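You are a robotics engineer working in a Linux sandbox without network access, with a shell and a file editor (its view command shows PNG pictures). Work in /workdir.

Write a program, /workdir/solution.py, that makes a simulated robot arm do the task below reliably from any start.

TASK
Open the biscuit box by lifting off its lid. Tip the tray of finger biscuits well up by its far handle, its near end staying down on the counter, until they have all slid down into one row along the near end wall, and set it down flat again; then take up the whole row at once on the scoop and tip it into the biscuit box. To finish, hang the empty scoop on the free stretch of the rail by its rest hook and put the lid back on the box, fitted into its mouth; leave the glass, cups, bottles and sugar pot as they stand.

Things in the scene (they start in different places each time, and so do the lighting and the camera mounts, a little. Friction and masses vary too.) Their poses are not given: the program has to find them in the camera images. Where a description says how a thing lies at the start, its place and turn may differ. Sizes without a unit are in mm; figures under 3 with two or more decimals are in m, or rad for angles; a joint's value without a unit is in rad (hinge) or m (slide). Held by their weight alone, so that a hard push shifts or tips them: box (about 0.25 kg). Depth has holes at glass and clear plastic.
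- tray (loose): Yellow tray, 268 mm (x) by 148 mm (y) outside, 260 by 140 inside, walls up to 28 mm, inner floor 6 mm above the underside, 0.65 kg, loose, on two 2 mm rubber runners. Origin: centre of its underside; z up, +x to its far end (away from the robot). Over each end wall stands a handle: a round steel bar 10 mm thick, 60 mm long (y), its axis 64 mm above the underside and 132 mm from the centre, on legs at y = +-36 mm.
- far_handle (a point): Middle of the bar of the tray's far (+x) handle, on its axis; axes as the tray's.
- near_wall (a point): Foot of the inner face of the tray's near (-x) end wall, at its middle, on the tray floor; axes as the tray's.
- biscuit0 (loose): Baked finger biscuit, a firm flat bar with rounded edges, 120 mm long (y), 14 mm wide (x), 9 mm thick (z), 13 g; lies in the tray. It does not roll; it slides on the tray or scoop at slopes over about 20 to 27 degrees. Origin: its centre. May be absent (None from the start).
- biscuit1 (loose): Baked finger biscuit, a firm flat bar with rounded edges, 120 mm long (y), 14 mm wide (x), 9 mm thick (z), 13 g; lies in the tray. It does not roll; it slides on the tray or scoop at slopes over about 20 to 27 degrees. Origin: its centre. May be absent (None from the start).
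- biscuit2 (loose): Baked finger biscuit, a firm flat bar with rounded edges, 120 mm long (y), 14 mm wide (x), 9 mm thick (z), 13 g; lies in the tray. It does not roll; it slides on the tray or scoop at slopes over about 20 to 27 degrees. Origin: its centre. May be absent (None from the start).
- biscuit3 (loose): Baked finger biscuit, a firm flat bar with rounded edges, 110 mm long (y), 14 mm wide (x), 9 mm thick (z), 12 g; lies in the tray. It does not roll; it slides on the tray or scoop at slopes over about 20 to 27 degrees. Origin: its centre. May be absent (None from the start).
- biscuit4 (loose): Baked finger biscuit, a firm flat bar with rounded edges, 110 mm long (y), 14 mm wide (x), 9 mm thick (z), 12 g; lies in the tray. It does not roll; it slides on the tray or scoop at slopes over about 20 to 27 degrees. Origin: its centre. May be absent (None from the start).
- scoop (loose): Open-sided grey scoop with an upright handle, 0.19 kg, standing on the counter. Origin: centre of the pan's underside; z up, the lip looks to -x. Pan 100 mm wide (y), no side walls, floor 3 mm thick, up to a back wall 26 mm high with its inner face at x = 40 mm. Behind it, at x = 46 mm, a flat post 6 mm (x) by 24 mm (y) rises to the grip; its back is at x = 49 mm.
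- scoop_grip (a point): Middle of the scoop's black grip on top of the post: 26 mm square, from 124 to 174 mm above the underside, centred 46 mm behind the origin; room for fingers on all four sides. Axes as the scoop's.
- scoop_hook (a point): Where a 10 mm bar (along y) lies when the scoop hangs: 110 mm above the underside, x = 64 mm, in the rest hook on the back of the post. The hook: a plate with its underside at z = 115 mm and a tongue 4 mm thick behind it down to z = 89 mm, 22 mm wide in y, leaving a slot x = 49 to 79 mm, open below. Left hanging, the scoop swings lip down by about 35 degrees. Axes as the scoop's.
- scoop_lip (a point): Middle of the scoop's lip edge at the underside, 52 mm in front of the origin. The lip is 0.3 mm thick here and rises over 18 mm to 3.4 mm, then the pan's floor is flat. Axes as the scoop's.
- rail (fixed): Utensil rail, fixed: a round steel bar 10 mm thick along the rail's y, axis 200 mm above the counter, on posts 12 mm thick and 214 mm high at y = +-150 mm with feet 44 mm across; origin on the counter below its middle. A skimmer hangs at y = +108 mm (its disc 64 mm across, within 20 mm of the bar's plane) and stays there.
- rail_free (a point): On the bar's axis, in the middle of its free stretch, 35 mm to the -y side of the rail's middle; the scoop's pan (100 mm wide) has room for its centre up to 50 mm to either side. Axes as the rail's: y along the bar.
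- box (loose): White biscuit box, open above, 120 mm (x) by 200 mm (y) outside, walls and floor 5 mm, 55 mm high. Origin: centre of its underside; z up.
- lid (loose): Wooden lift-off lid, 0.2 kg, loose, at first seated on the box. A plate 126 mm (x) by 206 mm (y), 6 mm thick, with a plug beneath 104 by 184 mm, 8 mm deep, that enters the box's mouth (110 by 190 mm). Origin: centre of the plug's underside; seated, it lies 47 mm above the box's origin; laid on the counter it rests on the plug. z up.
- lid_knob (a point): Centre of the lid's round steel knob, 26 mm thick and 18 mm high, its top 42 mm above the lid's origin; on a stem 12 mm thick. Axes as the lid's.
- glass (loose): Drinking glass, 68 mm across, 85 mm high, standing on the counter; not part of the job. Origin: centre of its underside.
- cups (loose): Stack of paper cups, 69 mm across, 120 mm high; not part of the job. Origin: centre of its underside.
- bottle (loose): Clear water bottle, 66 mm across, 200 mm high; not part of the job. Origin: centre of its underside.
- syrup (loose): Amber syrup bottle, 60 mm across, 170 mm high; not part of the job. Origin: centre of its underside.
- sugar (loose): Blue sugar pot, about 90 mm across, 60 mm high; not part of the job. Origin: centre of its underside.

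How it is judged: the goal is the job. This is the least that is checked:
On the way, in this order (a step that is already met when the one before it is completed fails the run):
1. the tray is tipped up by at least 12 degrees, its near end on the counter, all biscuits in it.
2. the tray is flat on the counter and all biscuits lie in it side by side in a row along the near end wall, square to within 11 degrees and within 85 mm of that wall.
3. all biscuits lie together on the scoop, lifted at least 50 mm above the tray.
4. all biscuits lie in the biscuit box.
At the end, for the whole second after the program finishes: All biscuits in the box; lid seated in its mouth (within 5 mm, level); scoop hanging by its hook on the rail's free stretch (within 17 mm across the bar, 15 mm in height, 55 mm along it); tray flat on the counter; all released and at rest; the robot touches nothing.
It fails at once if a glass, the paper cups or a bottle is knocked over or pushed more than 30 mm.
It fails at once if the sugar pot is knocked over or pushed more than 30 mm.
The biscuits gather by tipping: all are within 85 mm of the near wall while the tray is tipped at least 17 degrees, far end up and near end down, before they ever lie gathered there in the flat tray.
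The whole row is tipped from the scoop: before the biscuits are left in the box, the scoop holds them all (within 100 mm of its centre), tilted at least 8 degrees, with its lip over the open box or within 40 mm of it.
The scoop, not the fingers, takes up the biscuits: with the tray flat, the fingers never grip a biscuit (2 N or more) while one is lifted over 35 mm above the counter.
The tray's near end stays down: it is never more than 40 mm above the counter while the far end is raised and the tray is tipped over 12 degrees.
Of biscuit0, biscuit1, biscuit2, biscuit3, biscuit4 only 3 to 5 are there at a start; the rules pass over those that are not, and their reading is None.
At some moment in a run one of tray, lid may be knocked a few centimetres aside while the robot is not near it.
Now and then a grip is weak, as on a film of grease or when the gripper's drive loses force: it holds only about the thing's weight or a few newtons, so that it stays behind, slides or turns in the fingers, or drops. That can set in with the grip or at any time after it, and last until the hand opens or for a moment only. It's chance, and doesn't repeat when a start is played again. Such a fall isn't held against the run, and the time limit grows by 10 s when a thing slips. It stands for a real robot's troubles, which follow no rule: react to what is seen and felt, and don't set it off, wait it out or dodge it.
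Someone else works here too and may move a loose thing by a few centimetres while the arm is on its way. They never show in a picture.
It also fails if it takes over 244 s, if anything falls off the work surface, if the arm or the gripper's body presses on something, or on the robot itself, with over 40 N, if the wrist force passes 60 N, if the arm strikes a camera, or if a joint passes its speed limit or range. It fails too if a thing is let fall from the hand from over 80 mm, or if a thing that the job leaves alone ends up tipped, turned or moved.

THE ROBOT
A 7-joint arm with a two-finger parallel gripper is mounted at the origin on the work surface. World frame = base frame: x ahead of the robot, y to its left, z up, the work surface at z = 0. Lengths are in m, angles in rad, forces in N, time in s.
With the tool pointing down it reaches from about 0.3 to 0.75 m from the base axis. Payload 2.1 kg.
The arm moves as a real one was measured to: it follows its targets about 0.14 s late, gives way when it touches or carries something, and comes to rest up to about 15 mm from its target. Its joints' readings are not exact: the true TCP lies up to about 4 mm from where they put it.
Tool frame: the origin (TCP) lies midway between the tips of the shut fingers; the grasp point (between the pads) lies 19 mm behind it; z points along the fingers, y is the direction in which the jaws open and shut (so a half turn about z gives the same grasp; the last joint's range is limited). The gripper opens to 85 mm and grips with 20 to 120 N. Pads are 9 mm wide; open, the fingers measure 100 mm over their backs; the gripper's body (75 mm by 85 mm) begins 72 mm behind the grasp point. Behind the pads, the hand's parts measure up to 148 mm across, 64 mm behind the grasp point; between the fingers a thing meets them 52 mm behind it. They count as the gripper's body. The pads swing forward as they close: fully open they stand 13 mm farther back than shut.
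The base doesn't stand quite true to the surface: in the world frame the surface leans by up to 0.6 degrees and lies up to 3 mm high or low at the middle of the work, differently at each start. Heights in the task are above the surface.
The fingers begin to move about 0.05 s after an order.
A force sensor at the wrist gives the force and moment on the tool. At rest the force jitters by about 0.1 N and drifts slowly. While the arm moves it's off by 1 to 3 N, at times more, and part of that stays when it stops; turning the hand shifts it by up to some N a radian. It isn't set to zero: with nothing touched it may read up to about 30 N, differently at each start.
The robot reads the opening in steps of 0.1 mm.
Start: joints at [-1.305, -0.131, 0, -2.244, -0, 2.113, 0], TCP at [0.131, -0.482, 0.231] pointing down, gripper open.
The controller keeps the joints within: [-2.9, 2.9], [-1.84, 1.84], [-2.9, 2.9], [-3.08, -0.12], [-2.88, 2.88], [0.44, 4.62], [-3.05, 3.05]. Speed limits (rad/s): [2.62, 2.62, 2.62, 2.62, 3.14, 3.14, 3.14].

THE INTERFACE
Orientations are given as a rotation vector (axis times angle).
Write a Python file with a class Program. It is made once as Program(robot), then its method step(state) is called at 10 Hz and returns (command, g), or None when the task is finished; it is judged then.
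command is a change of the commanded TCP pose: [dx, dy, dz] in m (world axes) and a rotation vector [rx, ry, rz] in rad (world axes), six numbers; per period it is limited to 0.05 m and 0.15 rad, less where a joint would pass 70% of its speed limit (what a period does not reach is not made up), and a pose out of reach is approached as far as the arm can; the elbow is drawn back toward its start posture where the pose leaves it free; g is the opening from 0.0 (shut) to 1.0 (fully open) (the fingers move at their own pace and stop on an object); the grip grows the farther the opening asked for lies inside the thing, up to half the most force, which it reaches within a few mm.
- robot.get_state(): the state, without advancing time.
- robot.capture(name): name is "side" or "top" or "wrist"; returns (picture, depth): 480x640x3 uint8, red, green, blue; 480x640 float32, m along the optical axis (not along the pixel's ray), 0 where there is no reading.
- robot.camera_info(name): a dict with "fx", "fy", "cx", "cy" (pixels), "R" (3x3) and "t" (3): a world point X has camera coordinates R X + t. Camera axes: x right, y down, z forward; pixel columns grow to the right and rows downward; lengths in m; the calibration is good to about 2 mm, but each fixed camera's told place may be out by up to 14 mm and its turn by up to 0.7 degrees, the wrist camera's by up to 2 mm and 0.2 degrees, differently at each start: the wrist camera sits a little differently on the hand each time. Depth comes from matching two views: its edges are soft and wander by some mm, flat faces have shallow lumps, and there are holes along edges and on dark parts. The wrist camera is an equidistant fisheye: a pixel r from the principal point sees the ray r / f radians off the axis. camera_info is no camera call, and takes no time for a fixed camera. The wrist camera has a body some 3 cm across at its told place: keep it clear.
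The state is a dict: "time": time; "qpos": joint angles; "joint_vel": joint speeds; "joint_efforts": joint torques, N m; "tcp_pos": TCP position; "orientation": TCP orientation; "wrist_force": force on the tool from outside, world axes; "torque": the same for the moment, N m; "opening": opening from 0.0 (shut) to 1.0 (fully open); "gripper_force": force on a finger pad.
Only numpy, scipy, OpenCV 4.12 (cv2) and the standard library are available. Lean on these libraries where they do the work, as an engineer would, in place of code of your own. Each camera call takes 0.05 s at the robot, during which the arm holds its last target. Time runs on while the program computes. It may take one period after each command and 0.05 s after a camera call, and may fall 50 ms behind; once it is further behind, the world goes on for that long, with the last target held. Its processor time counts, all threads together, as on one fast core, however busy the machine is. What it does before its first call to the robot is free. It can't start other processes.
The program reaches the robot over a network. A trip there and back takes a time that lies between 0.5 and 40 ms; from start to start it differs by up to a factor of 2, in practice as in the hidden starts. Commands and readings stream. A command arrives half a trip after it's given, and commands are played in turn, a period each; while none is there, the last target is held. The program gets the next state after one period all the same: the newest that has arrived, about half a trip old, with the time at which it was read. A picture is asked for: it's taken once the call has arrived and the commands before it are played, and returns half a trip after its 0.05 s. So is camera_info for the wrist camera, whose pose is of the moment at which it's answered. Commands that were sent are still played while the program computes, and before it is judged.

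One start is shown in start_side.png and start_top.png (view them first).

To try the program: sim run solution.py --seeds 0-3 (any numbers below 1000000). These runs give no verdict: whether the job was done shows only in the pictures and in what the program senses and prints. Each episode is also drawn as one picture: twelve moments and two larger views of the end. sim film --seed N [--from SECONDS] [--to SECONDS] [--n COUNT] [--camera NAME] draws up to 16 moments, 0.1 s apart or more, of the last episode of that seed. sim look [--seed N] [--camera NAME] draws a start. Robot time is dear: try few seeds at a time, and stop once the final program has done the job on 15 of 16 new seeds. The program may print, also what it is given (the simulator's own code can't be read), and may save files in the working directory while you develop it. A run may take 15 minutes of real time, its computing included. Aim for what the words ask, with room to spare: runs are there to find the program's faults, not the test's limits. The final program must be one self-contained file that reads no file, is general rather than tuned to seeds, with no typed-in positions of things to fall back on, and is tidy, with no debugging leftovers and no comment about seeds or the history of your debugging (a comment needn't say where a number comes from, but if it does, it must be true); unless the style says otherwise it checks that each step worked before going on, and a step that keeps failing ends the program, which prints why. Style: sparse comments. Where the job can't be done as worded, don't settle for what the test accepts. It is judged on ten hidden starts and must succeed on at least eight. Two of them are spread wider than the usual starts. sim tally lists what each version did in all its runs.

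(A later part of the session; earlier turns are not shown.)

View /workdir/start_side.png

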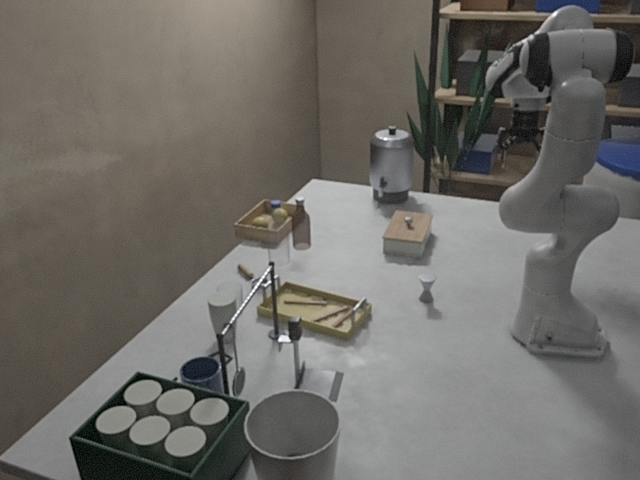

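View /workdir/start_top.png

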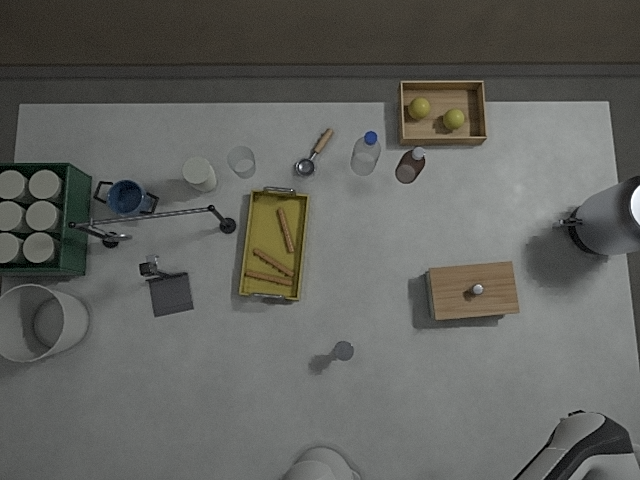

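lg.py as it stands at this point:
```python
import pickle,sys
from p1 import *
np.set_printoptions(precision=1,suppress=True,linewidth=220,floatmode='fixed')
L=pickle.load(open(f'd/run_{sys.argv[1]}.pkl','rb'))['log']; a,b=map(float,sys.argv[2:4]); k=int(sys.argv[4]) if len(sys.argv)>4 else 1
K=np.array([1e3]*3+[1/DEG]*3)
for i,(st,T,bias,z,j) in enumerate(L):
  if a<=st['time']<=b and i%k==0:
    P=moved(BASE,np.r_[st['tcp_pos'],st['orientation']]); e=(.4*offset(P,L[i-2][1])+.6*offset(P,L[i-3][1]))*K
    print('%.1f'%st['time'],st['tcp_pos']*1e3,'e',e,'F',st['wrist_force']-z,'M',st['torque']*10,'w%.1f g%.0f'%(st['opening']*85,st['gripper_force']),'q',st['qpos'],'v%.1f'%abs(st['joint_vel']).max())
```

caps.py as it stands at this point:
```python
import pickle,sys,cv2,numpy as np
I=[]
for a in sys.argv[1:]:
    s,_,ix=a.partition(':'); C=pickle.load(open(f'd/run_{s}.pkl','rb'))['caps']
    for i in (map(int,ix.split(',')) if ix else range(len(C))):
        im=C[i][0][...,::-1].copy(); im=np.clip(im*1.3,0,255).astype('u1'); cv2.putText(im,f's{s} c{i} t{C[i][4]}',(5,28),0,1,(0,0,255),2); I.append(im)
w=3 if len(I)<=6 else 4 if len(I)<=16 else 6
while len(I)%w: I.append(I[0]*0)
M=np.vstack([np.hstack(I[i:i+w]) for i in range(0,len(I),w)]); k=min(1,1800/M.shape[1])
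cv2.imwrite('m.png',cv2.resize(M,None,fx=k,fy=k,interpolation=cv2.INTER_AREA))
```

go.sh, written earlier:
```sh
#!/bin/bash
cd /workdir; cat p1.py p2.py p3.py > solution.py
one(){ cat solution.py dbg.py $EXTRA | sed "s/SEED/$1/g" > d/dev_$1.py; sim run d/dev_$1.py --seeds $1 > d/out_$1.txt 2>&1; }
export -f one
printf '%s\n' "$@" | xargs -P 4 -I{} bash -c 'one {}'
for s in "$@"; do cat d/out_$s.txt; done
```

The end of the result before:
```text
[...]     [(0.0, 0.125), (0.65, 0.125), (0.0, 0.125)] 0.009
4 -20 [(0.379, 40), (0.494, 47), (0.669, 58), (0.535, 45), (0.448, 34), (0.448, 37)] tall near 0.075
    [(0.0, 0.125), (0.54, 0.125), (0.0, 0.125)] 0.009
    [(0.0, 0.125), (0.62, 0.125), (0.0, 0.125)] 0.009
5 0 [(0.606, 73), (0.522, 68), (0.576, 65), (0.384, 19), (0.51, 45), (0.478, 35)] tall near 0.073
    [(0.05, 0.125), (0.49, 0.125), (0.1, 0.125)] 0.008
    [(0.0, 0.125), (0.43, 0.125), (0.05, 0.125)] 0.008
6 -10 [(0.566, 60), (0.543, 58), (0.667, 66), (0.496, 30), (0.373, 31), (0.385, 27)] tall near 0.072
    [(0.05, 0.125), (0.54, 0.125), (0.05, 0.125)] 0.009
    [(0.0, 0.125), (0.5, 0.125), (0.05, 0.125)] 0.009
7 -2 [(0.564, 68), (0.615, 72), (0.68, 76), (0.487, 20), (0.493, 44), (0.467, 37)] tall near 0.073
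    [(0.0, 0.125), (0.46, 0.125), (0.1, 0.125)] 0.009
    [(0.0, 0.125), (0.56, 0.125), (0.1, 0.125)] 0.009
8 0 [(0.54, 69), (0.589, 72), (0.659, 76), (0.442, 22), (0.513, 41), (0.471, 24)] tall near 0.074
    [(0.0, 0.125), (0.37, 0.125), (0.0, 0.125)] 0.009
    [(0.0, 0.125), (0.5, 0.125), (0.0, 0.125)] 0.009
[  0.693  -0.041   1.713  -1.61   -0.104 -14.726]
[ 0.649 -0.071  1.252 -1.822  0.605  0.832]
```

```bash
cd /workdir; cat > sm.sh <<'E'
for s in "$@"; do echo "== $s"; grep -E "##|!!|lean|in_box|strays|tipped|row_end|feel_down|wiggle|separate" d/run_$s.txt | sed 's/np.float64//g' | cut -c1-125; done
E
time ./go.sh 4 9 10 11 | grep -v -E "^1 run|drawn"; bash sm.sh 4 9 10 11
```

```text
seed 4: stopped at 235.07 s: the program stopped with an error, or used up its computing time (235.07 s, 5.98 s of it while the program computed)
  peaks (forces smoothed over 0.04 s; joint_speed as a share of its limit): {'wrist_N': 7.78, 'joint_speed': 0.54}
  printed:
    Traceback (most recent call last):
      File "/workdir/d/dev_4.py", line 1212, in step
        _pk.dump(_D,open('d/run_4.pkl','wb')); open('d/run_4.txt','w').write('\n'.join(_D['ev'])+'\n'); return None
        ~~~~~~~~^^^^^^^^^^^^^^^^^^^^^^^^^^^^^
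    OSError: [Errno 27] File too large
    53.4 The row has come apart; tipping the tray again.
    98.4 The row has come apart; tipping the tray again.
    144.9 The row has come apart; tipping the tray again.
    191.7 The row has come apart; tipping the tray again.
    232.9 transfer, try 1: biscuits stay behind in the tray
seed 9: ran (110.72 s, 2.98 s of it while the program computed)
  peaks (forces smoothed over 0.04 s; joint_speed as a share of its limit): {'wrist_N': 8.49, 'joint_speed': 0.6}; upsets: ['lid knocked at 35.2 s']
  printed:
    109.3 The biscuits are in the closed box and the scoop hangs on the rail.
seed 10: ran (113.99 s, 2.86 s of it while the program computed)
  peaks (forces smoothed over 0.04 s; joint_speed as a share of its limit): {'wrist_N': 7.01, 'joint_speed': 0.6}; upsets: ['tray knocked at 14.6 s']
  printed:
    112.6 The biscuits are in the closed box and the scoop hangs on the rail.
seed 11: ran (118.62 s, 2.98 s of it while the program computed)
  peaks (forces smoothed over 0.04 s; joint_speed as a share of its limit): {'wrist_N': 13.07, 'joint_speed': 0.55}; upsets: ['lid knocked at 20.9 s']
  printed:
    97.8 close_box, try 1: the fingers missed the lid's knob
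    117.2 The biscuits are in the closed box and the scoop hangs on the rail.
== 4
11.8    feel_down 3.8 w 23.0 63 F [-0.4  0.4  3.5] err [-1.5  1.1  0.  -0.   0.1 -0. ]
18.4 c4 separate_biscuits [[0.0, 2.0, 6.0], [-82.0, -8.0, -2.0], [56.0, 8.0, 2.0]]
28.5 c6 locate_tipped_tray [513.2 -67.5  96.5 -19.8 -45.2   0. ] vs [-4.  -1.2  1.8  0.1  0.4  0.1]
28.5 c6 row_end 42.1
32.9    feel_down 2.7 w 8.1 24 F [-3.9  0.8  6.1] err [-0.8  0.4  0.  -0.   0.2  0. ]
36.5 c7 row_end 40.9
41.4 lean -6.0
52.0 c12 row_end 40.8
52.0 c12 row_end 40.8
55.6    feel_down -0.7 w 24.6 59 F [ 0.2 -0.1  4.4] err [-3.6  0.7  0.   0.   0.1  0. ]
64.0 ## transfer, try 1: it is out of the arm's reach
67.9    feel_down -0.1 w 24.6 59 F [-0.4 -0.6  2.5] err [-0.2  0.8  0.   0.2  0.1 -0.1]
71.4 lean -6.0
80.1 ## transfer, try 2: it is out of the arm's reach
84.2    feel_down -0.0 w 24.6 59 F [-1.  -0.1  3.3] err [-0.5  0.5  0.   0.1  0.1 -0.1]
87.7 lean -6.0
96.0 ## transfer, try 3: it is out of the arm's reach
100.1    feel_down -0.0 w 24.6 59 F [-0.7 -0.2  3.9] err [-0.2  0.1  0.   0.   0.1 -0. ]
103.6 lean -6.0
111.8 ## transfer, try 4: it is out of the arm's reach
111.8 ## Giving up: transfer keeps failing.
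== 9
7.9 !! pinch 52.4 23.2
8.0 !! pinch 21.8 24.5
8.1 !! pinch 66.0 22.3
11.9    feel_down 6.0 w 22.3 67 F [-1.   0.4  3.8] err [-1.7  1.3  0.   0.1  0.1 -0. ]
17.6 c4 separate_biscuits [[-42.0, 0.0, -10.0], [0.0, -2.0, 6.0], [44.0, 12.0, -2.0], [88.0, -10.0, 2.0]]
27.7 c6 locate_tipped_tray [535.1  69.8  94.8  -4.7 -45.2   0.2] vs [-3.4 -1.7  1.2  0.1  0.3  0.1]
27.7 c6 row_end 56.2
32.1    feel_down 2.3 w 8.1 23 F [-4.  -0.4  5.5] err [-0.2 -0.1  0.  -0.1  0.   0. ]
35.8 c7 row_end 54.9
40.3 lean -3.1805546814635168e-15
51.7 c12 row_end 56.1
51.7 c12 row_end 56.1
55.6    feel_down -2.2 w 24.6 59 F [ 0.1 -0.2  4.6] err [-2.8 -0.8  0.   0.   0.1 -0. ]
77.6 c15 biscuits_in_box [(3755.0), (22.9)]
77.6 c15 strays 0
88.7    feel_down -0.8 w 24.5 61 F [-0.7 -0.1  0.6] err [-2.  -1.3  0.  -0.   0.2  0. ]
107.3    feel_down -0.3 w 22.8 61 F [-0.4  0.6  1.4] err [ 0.1 -0.4  0.  -0.   0.1 -0.1]
109.3 ## The biscuits are in the closed box and the scoop hangs on the rail.
== 10
11.9    feel_down 2.3 w 22.8 63 F [-0.   0.7  4.1] err [-1.   1.2  0.  -0.   0.1  0. ]
17.5 c4 separate_biscuits [[-88.0, 0.0, -22.0], [-42.0, 6.0, -10.0], [94.0, 8.0, -10.0]]
27.6 c6 locate_tipped_tray [ 535.1 -107.1   94.7    9.5  -45.2    0.9] vs [-5.1  0.   2.  -0.2  0.3 -0.2]
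27.6 c6 row_end 42.2
31.8    feel_down 2.7 w 8.1 23 F [-1.3 -0.2  2.8] err [-1.7  0.4  0.   0.1  0.2 -0. ]
35.4 c7 row_end 40.9
40.2 lean -2.0000000000000027
52.6 c12 row_end 40.9
52.6 c12 row_end 40.9
56.6    feel_down -1.7 w 24.6 60 F [0.5 0.2 4.3] err [-2.3  0.9  0.   0.2  0.1 -0.1]
78.9 c15 biscuits_in_box [(3206.4), (25.1)]
78.9 c15 strays 0
90.7    feel_down -0.3 w 24.5 61 F [-2.1 -0.6  2.3] err [-1.5 -0.8  0.   0.   0.3  0. ]
110.6    feel_down -0.0 w 23.0 62 F [-0.2  0.9  2.8] err [ 1.  -0.8  0.  -0.   0.1 -0. ]
112.6 ## The biscuits are in the closed box and the scoop hangs on the rail.
== 11
12.4    feel_down -2.4 w 22.8 62 F [-1.3  0.4  6.5] err [-1.6  1.7  0.   0.1  0.2  0. ]
17.6 c4 separate_biscuits [[14.0, 6.0, -34.0], [-82.0, 0.0, 22.0], [84.0, 0.0, -14.0]]
27.0 c6 locate_tipped_tray [478.9 111.8  92.4 -21.7 -46.3   0.1] vs [-1.9 -0.8  0.1  0.  -0.5  0.1]
27.0 c6 row_end 42.4
31.3    feel_down 0.5 w 8.1 24 F [-2.9 -0.2  4.9] err [-1.8  0.3  0.  -0.1  0.2  0. ]
35.0 c7 row_end 42.2
39.0 lean -3.1805546814635168e-15
51.1 c12 row_end 42.2
51.1 c12 row_end 42.2
55.0    feel_down -2.0 w 24.6 59 F [-0.4  0.2  4. ] err [-0.3 -0.7  0.   0.   0.1 -0. ]
75.4 c15 biscuits_in_box [(3029.4), (15.0)]
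75.4 c15 strays 0
87.3    feel_down -0.4 w 24.5 61 F [-2.  -0.7  2.3] err [-1.6 -1.6  0.  -0.   0.3  0. ]
97.8 ## close_box, try 1: the fingers missed the lid's knob
115.3    feel_down -0.2 w 22.9 61 F [-0.6  0.6  2.8] err [-0.4  0.2  0.   0.   0.1 -0.1]
117.2 ## The biscuits are in the closed box and the scoop hangs on the rail.

real	4m4.580s
user	0m0.117s
sys	0m0.028s
```

```bash
cd /workdir; ls -la d/run_4.pkl; sim film --seed 4 --from 43 --to 54 --n 12 --camera wrist; awk '$1>89' d/run_11.txt; python3 lg.py 11 96 98.2 1 | cut -c1-130; python3 lg.py 9 7.3 8.6 1 | cut -c1-130; python3 caps.py 9:12,13,14,15 11:12,13,14,15,18,19,20,21
```

View /workdir/m.png

View /workdir/pics/part_2_4.png

```text
-rw-r--r-- 1 agent agent 67108864 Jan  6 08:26 d/run_4.pkl
picture: /workdir/pics/part_2_4.png
89.2 c17 locate_held_scoop [542.4 348.6  63.2  -2.6 -33.9   0.2] vs [-0.8  2.4 -2.5  0.1 -1.  -0. ]
89.2 > close_box []
89.2 > pick_lid []
92.3 c18 locate_lid [ 293.  -253.5   -3.     4.9   -0.1    0.4]
94.3 c19 locate_lid [ 293.9 -256.    -2.5    4.7   -0.3    0.3]
97.2    reach None w 60.0 0 F [ 0.1 -0.2 -0.2] err [-1.5  1.2 -0.2  0.   0.1  0. ]
97.8 ## close_box, try 1: the fingers missed the lid's knob
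97.8 > recover []
99.5 > close_box []
99.5 > pick_lid []
101.5 c20 locate_lid [ 288.5 -253.1   -2.5    4.8   -0.3    0.4]
103.5 c21 locate_lid [ 287.1 -255.7   -2.5    4.8   -0.3    0.3]
106.4    reach None w 60.0 0 F [-0.2  0.1 -0.1] err [-0.5  0.1  1.9 -0.1 -0.1 -0.1]
106.9    grip None w 22.9 62 F [-0.6  0.4  2.5] err [-0.2 -0.2  1.7 -0.   0.  -0. ]
107.6 > carry [array([ 510.4, -207.1,  100. ,    4.9,    0. ,    0. ]), 135.0]
110.2 c22 locate_lid [ 511.2 -206.4  100.9    4.6    0.2   -0.1]
110.2 c22 locate_box [ 461.4 -213.1   -1.8    4.6   -0.2    0.3]
115.3    feel_down -0.2 w 22.9 61 F [-0.6  0.6  2.8] err [-0.4  0.2  0.   0.   0.1 -0.1]
117.2 c23 locate_lid [ 462.4 -212.1   45.1    5.    -0.2    0.3]
117.2 ## The biscuits are in the closed box and the scoop hangs on the rail.
96.0 [ 293.5 -256.7   16.9] e [ 0.3  0.6  0.5  0.1 -0.2 -0.0] F [ 0.2 -0.1 -0.4] M [-0.7  1.2  1.4] w60.0 g0 q [-0.5  0.0 -0.2 -2.
96.1 [ 294.6 -257.7   17.6] e [-0.8  1.6 -0.1  0.1 -0.0 -0.0] F [ 0.1 -0.2 -0.3] M [-0.7  1.2  1.4] w60.0 g0 q [-0.5  0.0 -0.2 -2.
96.2 [ 295.0 -257.9   17.8] e [-1.2  1.8 -0.3  0.1  0.0  0.0] F [-0.0 -0.1 -0.2] M [-0.8  1.3  1.3] w60.0 g0 q [-0.5  0.0 -0.2 -2.
96.3 [ 295.0 -257.8   17.8] e [-1.3  1.7 -0.3  0.1  0.0  0.0] F [ 0.1 -0.1 -0.2] M [-0.6  1.3  1.3] w60.0 g0 q [-0.5  0.0 -0.2 -2.
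96.4 [ 295.2 -257.6   17.8] e [-1.4  1.5 -0.3  0.1  0.0 -0.0] F [ 0.2 -0.1 -0.3] M [-0.8  1.4  1.3] w60.0 g0 q [-0.5  0.0 -0.2 -2.
96.5 [ 295.3 -257.5   17.7] e [-1.5  1.4 -0.3  0.1  0.1 -0.0] F [ 0.2 -0.1 -0.2] M [-0.7  1.4  1.3] w60.0 g0 q [-0.5  0.0 -0.2 -2.
96.6 [ 295.3 -257.4   17.7] e [-1.5  1.3 -0.3  0.1  0.1 -0.0] F [ 0.2 -0.1 -0.3] M [-0.7  1.3  1.4] w60.0 g0 q [-0.5  0.0 -0.2 -2.
96.7 [ 295.3 -257.4   17.7] e [-1.6  1.3 -0.2  0.0  0.1 -0.0] F [ 0.1 -0.1 -0.2] M [-0.7  1.3  1.2] w60.0 g0 q [-0.5  0.0 -0.2 -2.
96.8 [ 295.3 -257.4   17.7] e [-1.5  1.3 -0.2  0.0  0.1 -0.0] F [ 0.0 -0.1 -0.2] M [-0.6  1.3  1.3] w60.0 g0 q [-0.5  0.0 -0.2 -2.
96.9 [ 295.3 -257.4   17.7] e [-1.5  1.3 -0.2  0.0  0.1 -0.0] F [ 0.1 -0.1 -0.2] M [-0.7  1.4  1.4] w60.0 g0 q [-0.5  0.0 -0.2 -2.
97.0 [ 295.3 -257.4   17.7] e [-1.5  1.3 -0.2  0.0  0.1  0.0] F [ 0.1 -0.2 -0.2] M [-0.7  1.4  1.3] w60.0 g0 q [-0.5  0.0 -0.2 -2.
97.1 [ 295.3 -257.4   17.7] e [-1.5  1.3 -0.2  0.0  0.1  0.0] F [ 0.1 -0.0 -0.2] M [-0.8  1.4  1.3] w60.0 g0 q [-0.5  0.0 -0.2 -2.
97.2 [ 295.3 -257.4   17.7] e [-1.5  1.2 -0.2  0.0  0.1  0.0] F [ 0.1 -0.2 -0.2] M [-0.7  1.4  1.4] w60.0 g0 q [-0.6  0.0 -0.2 -2.
97.3 [ 295.3 -257.3   17.6] e [-1.5  1.2 -0.2 -0.0  0.1  0.0] F [ 0.0 -0.1 -0.3] M [-0.7  1.4  1.3] w54.0 g0 q [-0.6  0.0 -0.2 -2.
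97.4 [ 295.3 -257.3   17.6] e [-1.6  1.2 -0.2 -0.0  0.1  0.0] F [ 0.1 -0.2 -0.4] M [-0.8  1.4  1.3] w39.2 g0 q [-0.6  0.0 -0.2 -2.
97.5 [ 295.4 -257.3   17.7] e [-1.6  1.2 -0.2 -0.0  0.1  0.0] F [-3.3  2.6 13.8] M [8.4 8.3 1.1] w24.4 g21 q [-0.6  0.0 -0.1 -2.8 
97.6 [ 295.6 -257.4   18.1] e [-1.9  1.2 -0.6  0.0  0.2  0.0] F [-0.4  0.3  2.7] M [0.4 2.2 1.5] w22.5 g60 q [-0.6  0.0 -0.1 -2.8 
97.7 [ 296.1 -257.5   18.2] e [-2.3  1.4 -0.8  0.0  0.2  0.0] F [ 0.3  0.4 -2.9] M [-0.6 -0.2  1.6] w18.3 g57 q [-0.6  0.0 -0.1 -2
97.8 [ 296.0 -257.4   18.2] e [-2.3  1.3 -0.7  0.0  0.2  0.0] F [ 0.1 -0.1  1.2] M [-0.9  0.6  1.5] w18.3 g53 q [-0.6  0.0 -0.1 -2
97.9 [ 295.8 -257.2   18.0] e [-2.0  1.1 -0.5  0.0  0.2  0.0] F [-0.1 -0.2 -0.4] M [-0.7  1.5  1.4] w24.2 g0 q [-0.6  0.0 -0.1 -2.
98.0 [ 295.4 -257.0   17.7] e [-1.6  0.9 -0.3 -0.0  0.2  0.0] F [-0.1  0.1 -0.4] M [-0.7  1.5  1.3] w39.1 g0 q [-0.6  0.0 -0.1 -2.
98.1 [ 295.4 -257.0   17.7] e [-1.6  0.9 -0.3 -0.0  0.2  0.0] F [-0.2 -0.2 -0.2] M [-0.7  1.4  1.3] w54.0 g0 q [-0.6  0.0 -0.1 -2.
7.3 [ 514.3 -298.9   68.9] e [-0.0 -0.2  0.1 -0.0  0.0  0.0] F [-0.3  0.3 -0.2] M [-1.5 -1.6  2.0] w39.2 g0 q [-0.6  0.4  0.1 -2.0
7.4 [ 514.5 -299.1   69.0] e [-0.2  0.1 -0.0 -0.0  0.1  0.0] F [-4.4  3.3 13.7] M [7.4 8.8 1.9] w24.5 g23 q [-0.6  0.4  0.1 -2.0 -
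7.5 [ 515.0 -299.4   69.4] e [-0.7  0.3 -0.4  0.0  0.1  0.0] F [-1.4  1.0  4.5] M [0.1 1.6 1.9] w22.8 g63 q [-0.6  0.4  0.1 -2.0 -
7.6 [ 515.0 -299.4   69.4] e [-0.7  0.3 -0.4  0.0  0.1  0.0] F [-1.0  0.8  1.2] M [-0.4  0.6  1.9] w22.8 g62 q [-0.6  0.4  0.1 -2.
7.7 [ 515.0 -299.4   69.4] e [-0.7  0.3 -0.4  0.0  0.1  0.0] F [-1.2  0.9  1.5] M [0.1 1.4 1.8] w22.8 g62 q [-0.6  0.4  0.1 -2.0 -
7.8 [ 515.1 -299.4   69.4] e [-0.8  0.3  0.1  0.0  0.1  0.0] F [-0.8  0.7 -0.6] M [-0.7 -0.2  2.0] w22.8 g62 q [-0.6  0.4  0.1 -2.
7.9 [ 515.2 -299.5   69.6] e [-0.9  0.4  2.6  0.0  0.1  0.0] F [-0.5  0.4 -3.0] M [-1.5 -1.3  1.9] w23.2 g52 q [-0.6  0.4  0.1 -2.
8.0 [ 515.9 -299.9   70.5] e [-1.7  0.9  6.5  0.1  0.2  0.0] F [-0.7  0.5 -2.4] M [-1.0 -1.1  2.0] w24.5 g22 q [-0.6  0.4  0.1 -2.
8.1 [ 516.9 -300.6   73.8] e [-2.6  1.5  9.5  0.0  0.1  0.0] F [-0.5  0.4 -2.9] M [-1.4 -1.6  2.0] w22.3 g66 q [-0.6  0.4  0.1 -2.
8.2 [ 517.5 -301.1   79.4] e [-3.2  2.1 10.3  0.0  0.0  0.0] F [ 0.2  0.3 -3.1] M [-1.4 -1.3  1.8] w22.3 g66 q [-0.6  0.4  0.1 -2.
8.3 [ 517.6 -301.4   86.4] e [-3.3  2.3  8.6  0.0  0.0  0.0] F [-0.2  0.2 -2.7] M [-1.6 -1.6  1.9] w22.3 g66 q [-0.6  0.3  0.0 -2.
8.4 [ 517.3 -301.2   93.3] e [-3.0  2.1  4.8  0.1  0.0  0.0] F [-0.4  0.4 -3.1] M [-1.5 -1.7  2.0] w22.3 g66 q [-0.6  0.3  0.0 -2.
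8.5 [ 516.6 -300.7   99.6] e [-2.4  1.7  0.6  0.1  0.0  0.0] F [-0.8  0.1 -2.2] M [-1.4 -1.5  2.0] w22.3 g66 q [-0.6  0.3  0.0 -2.
```

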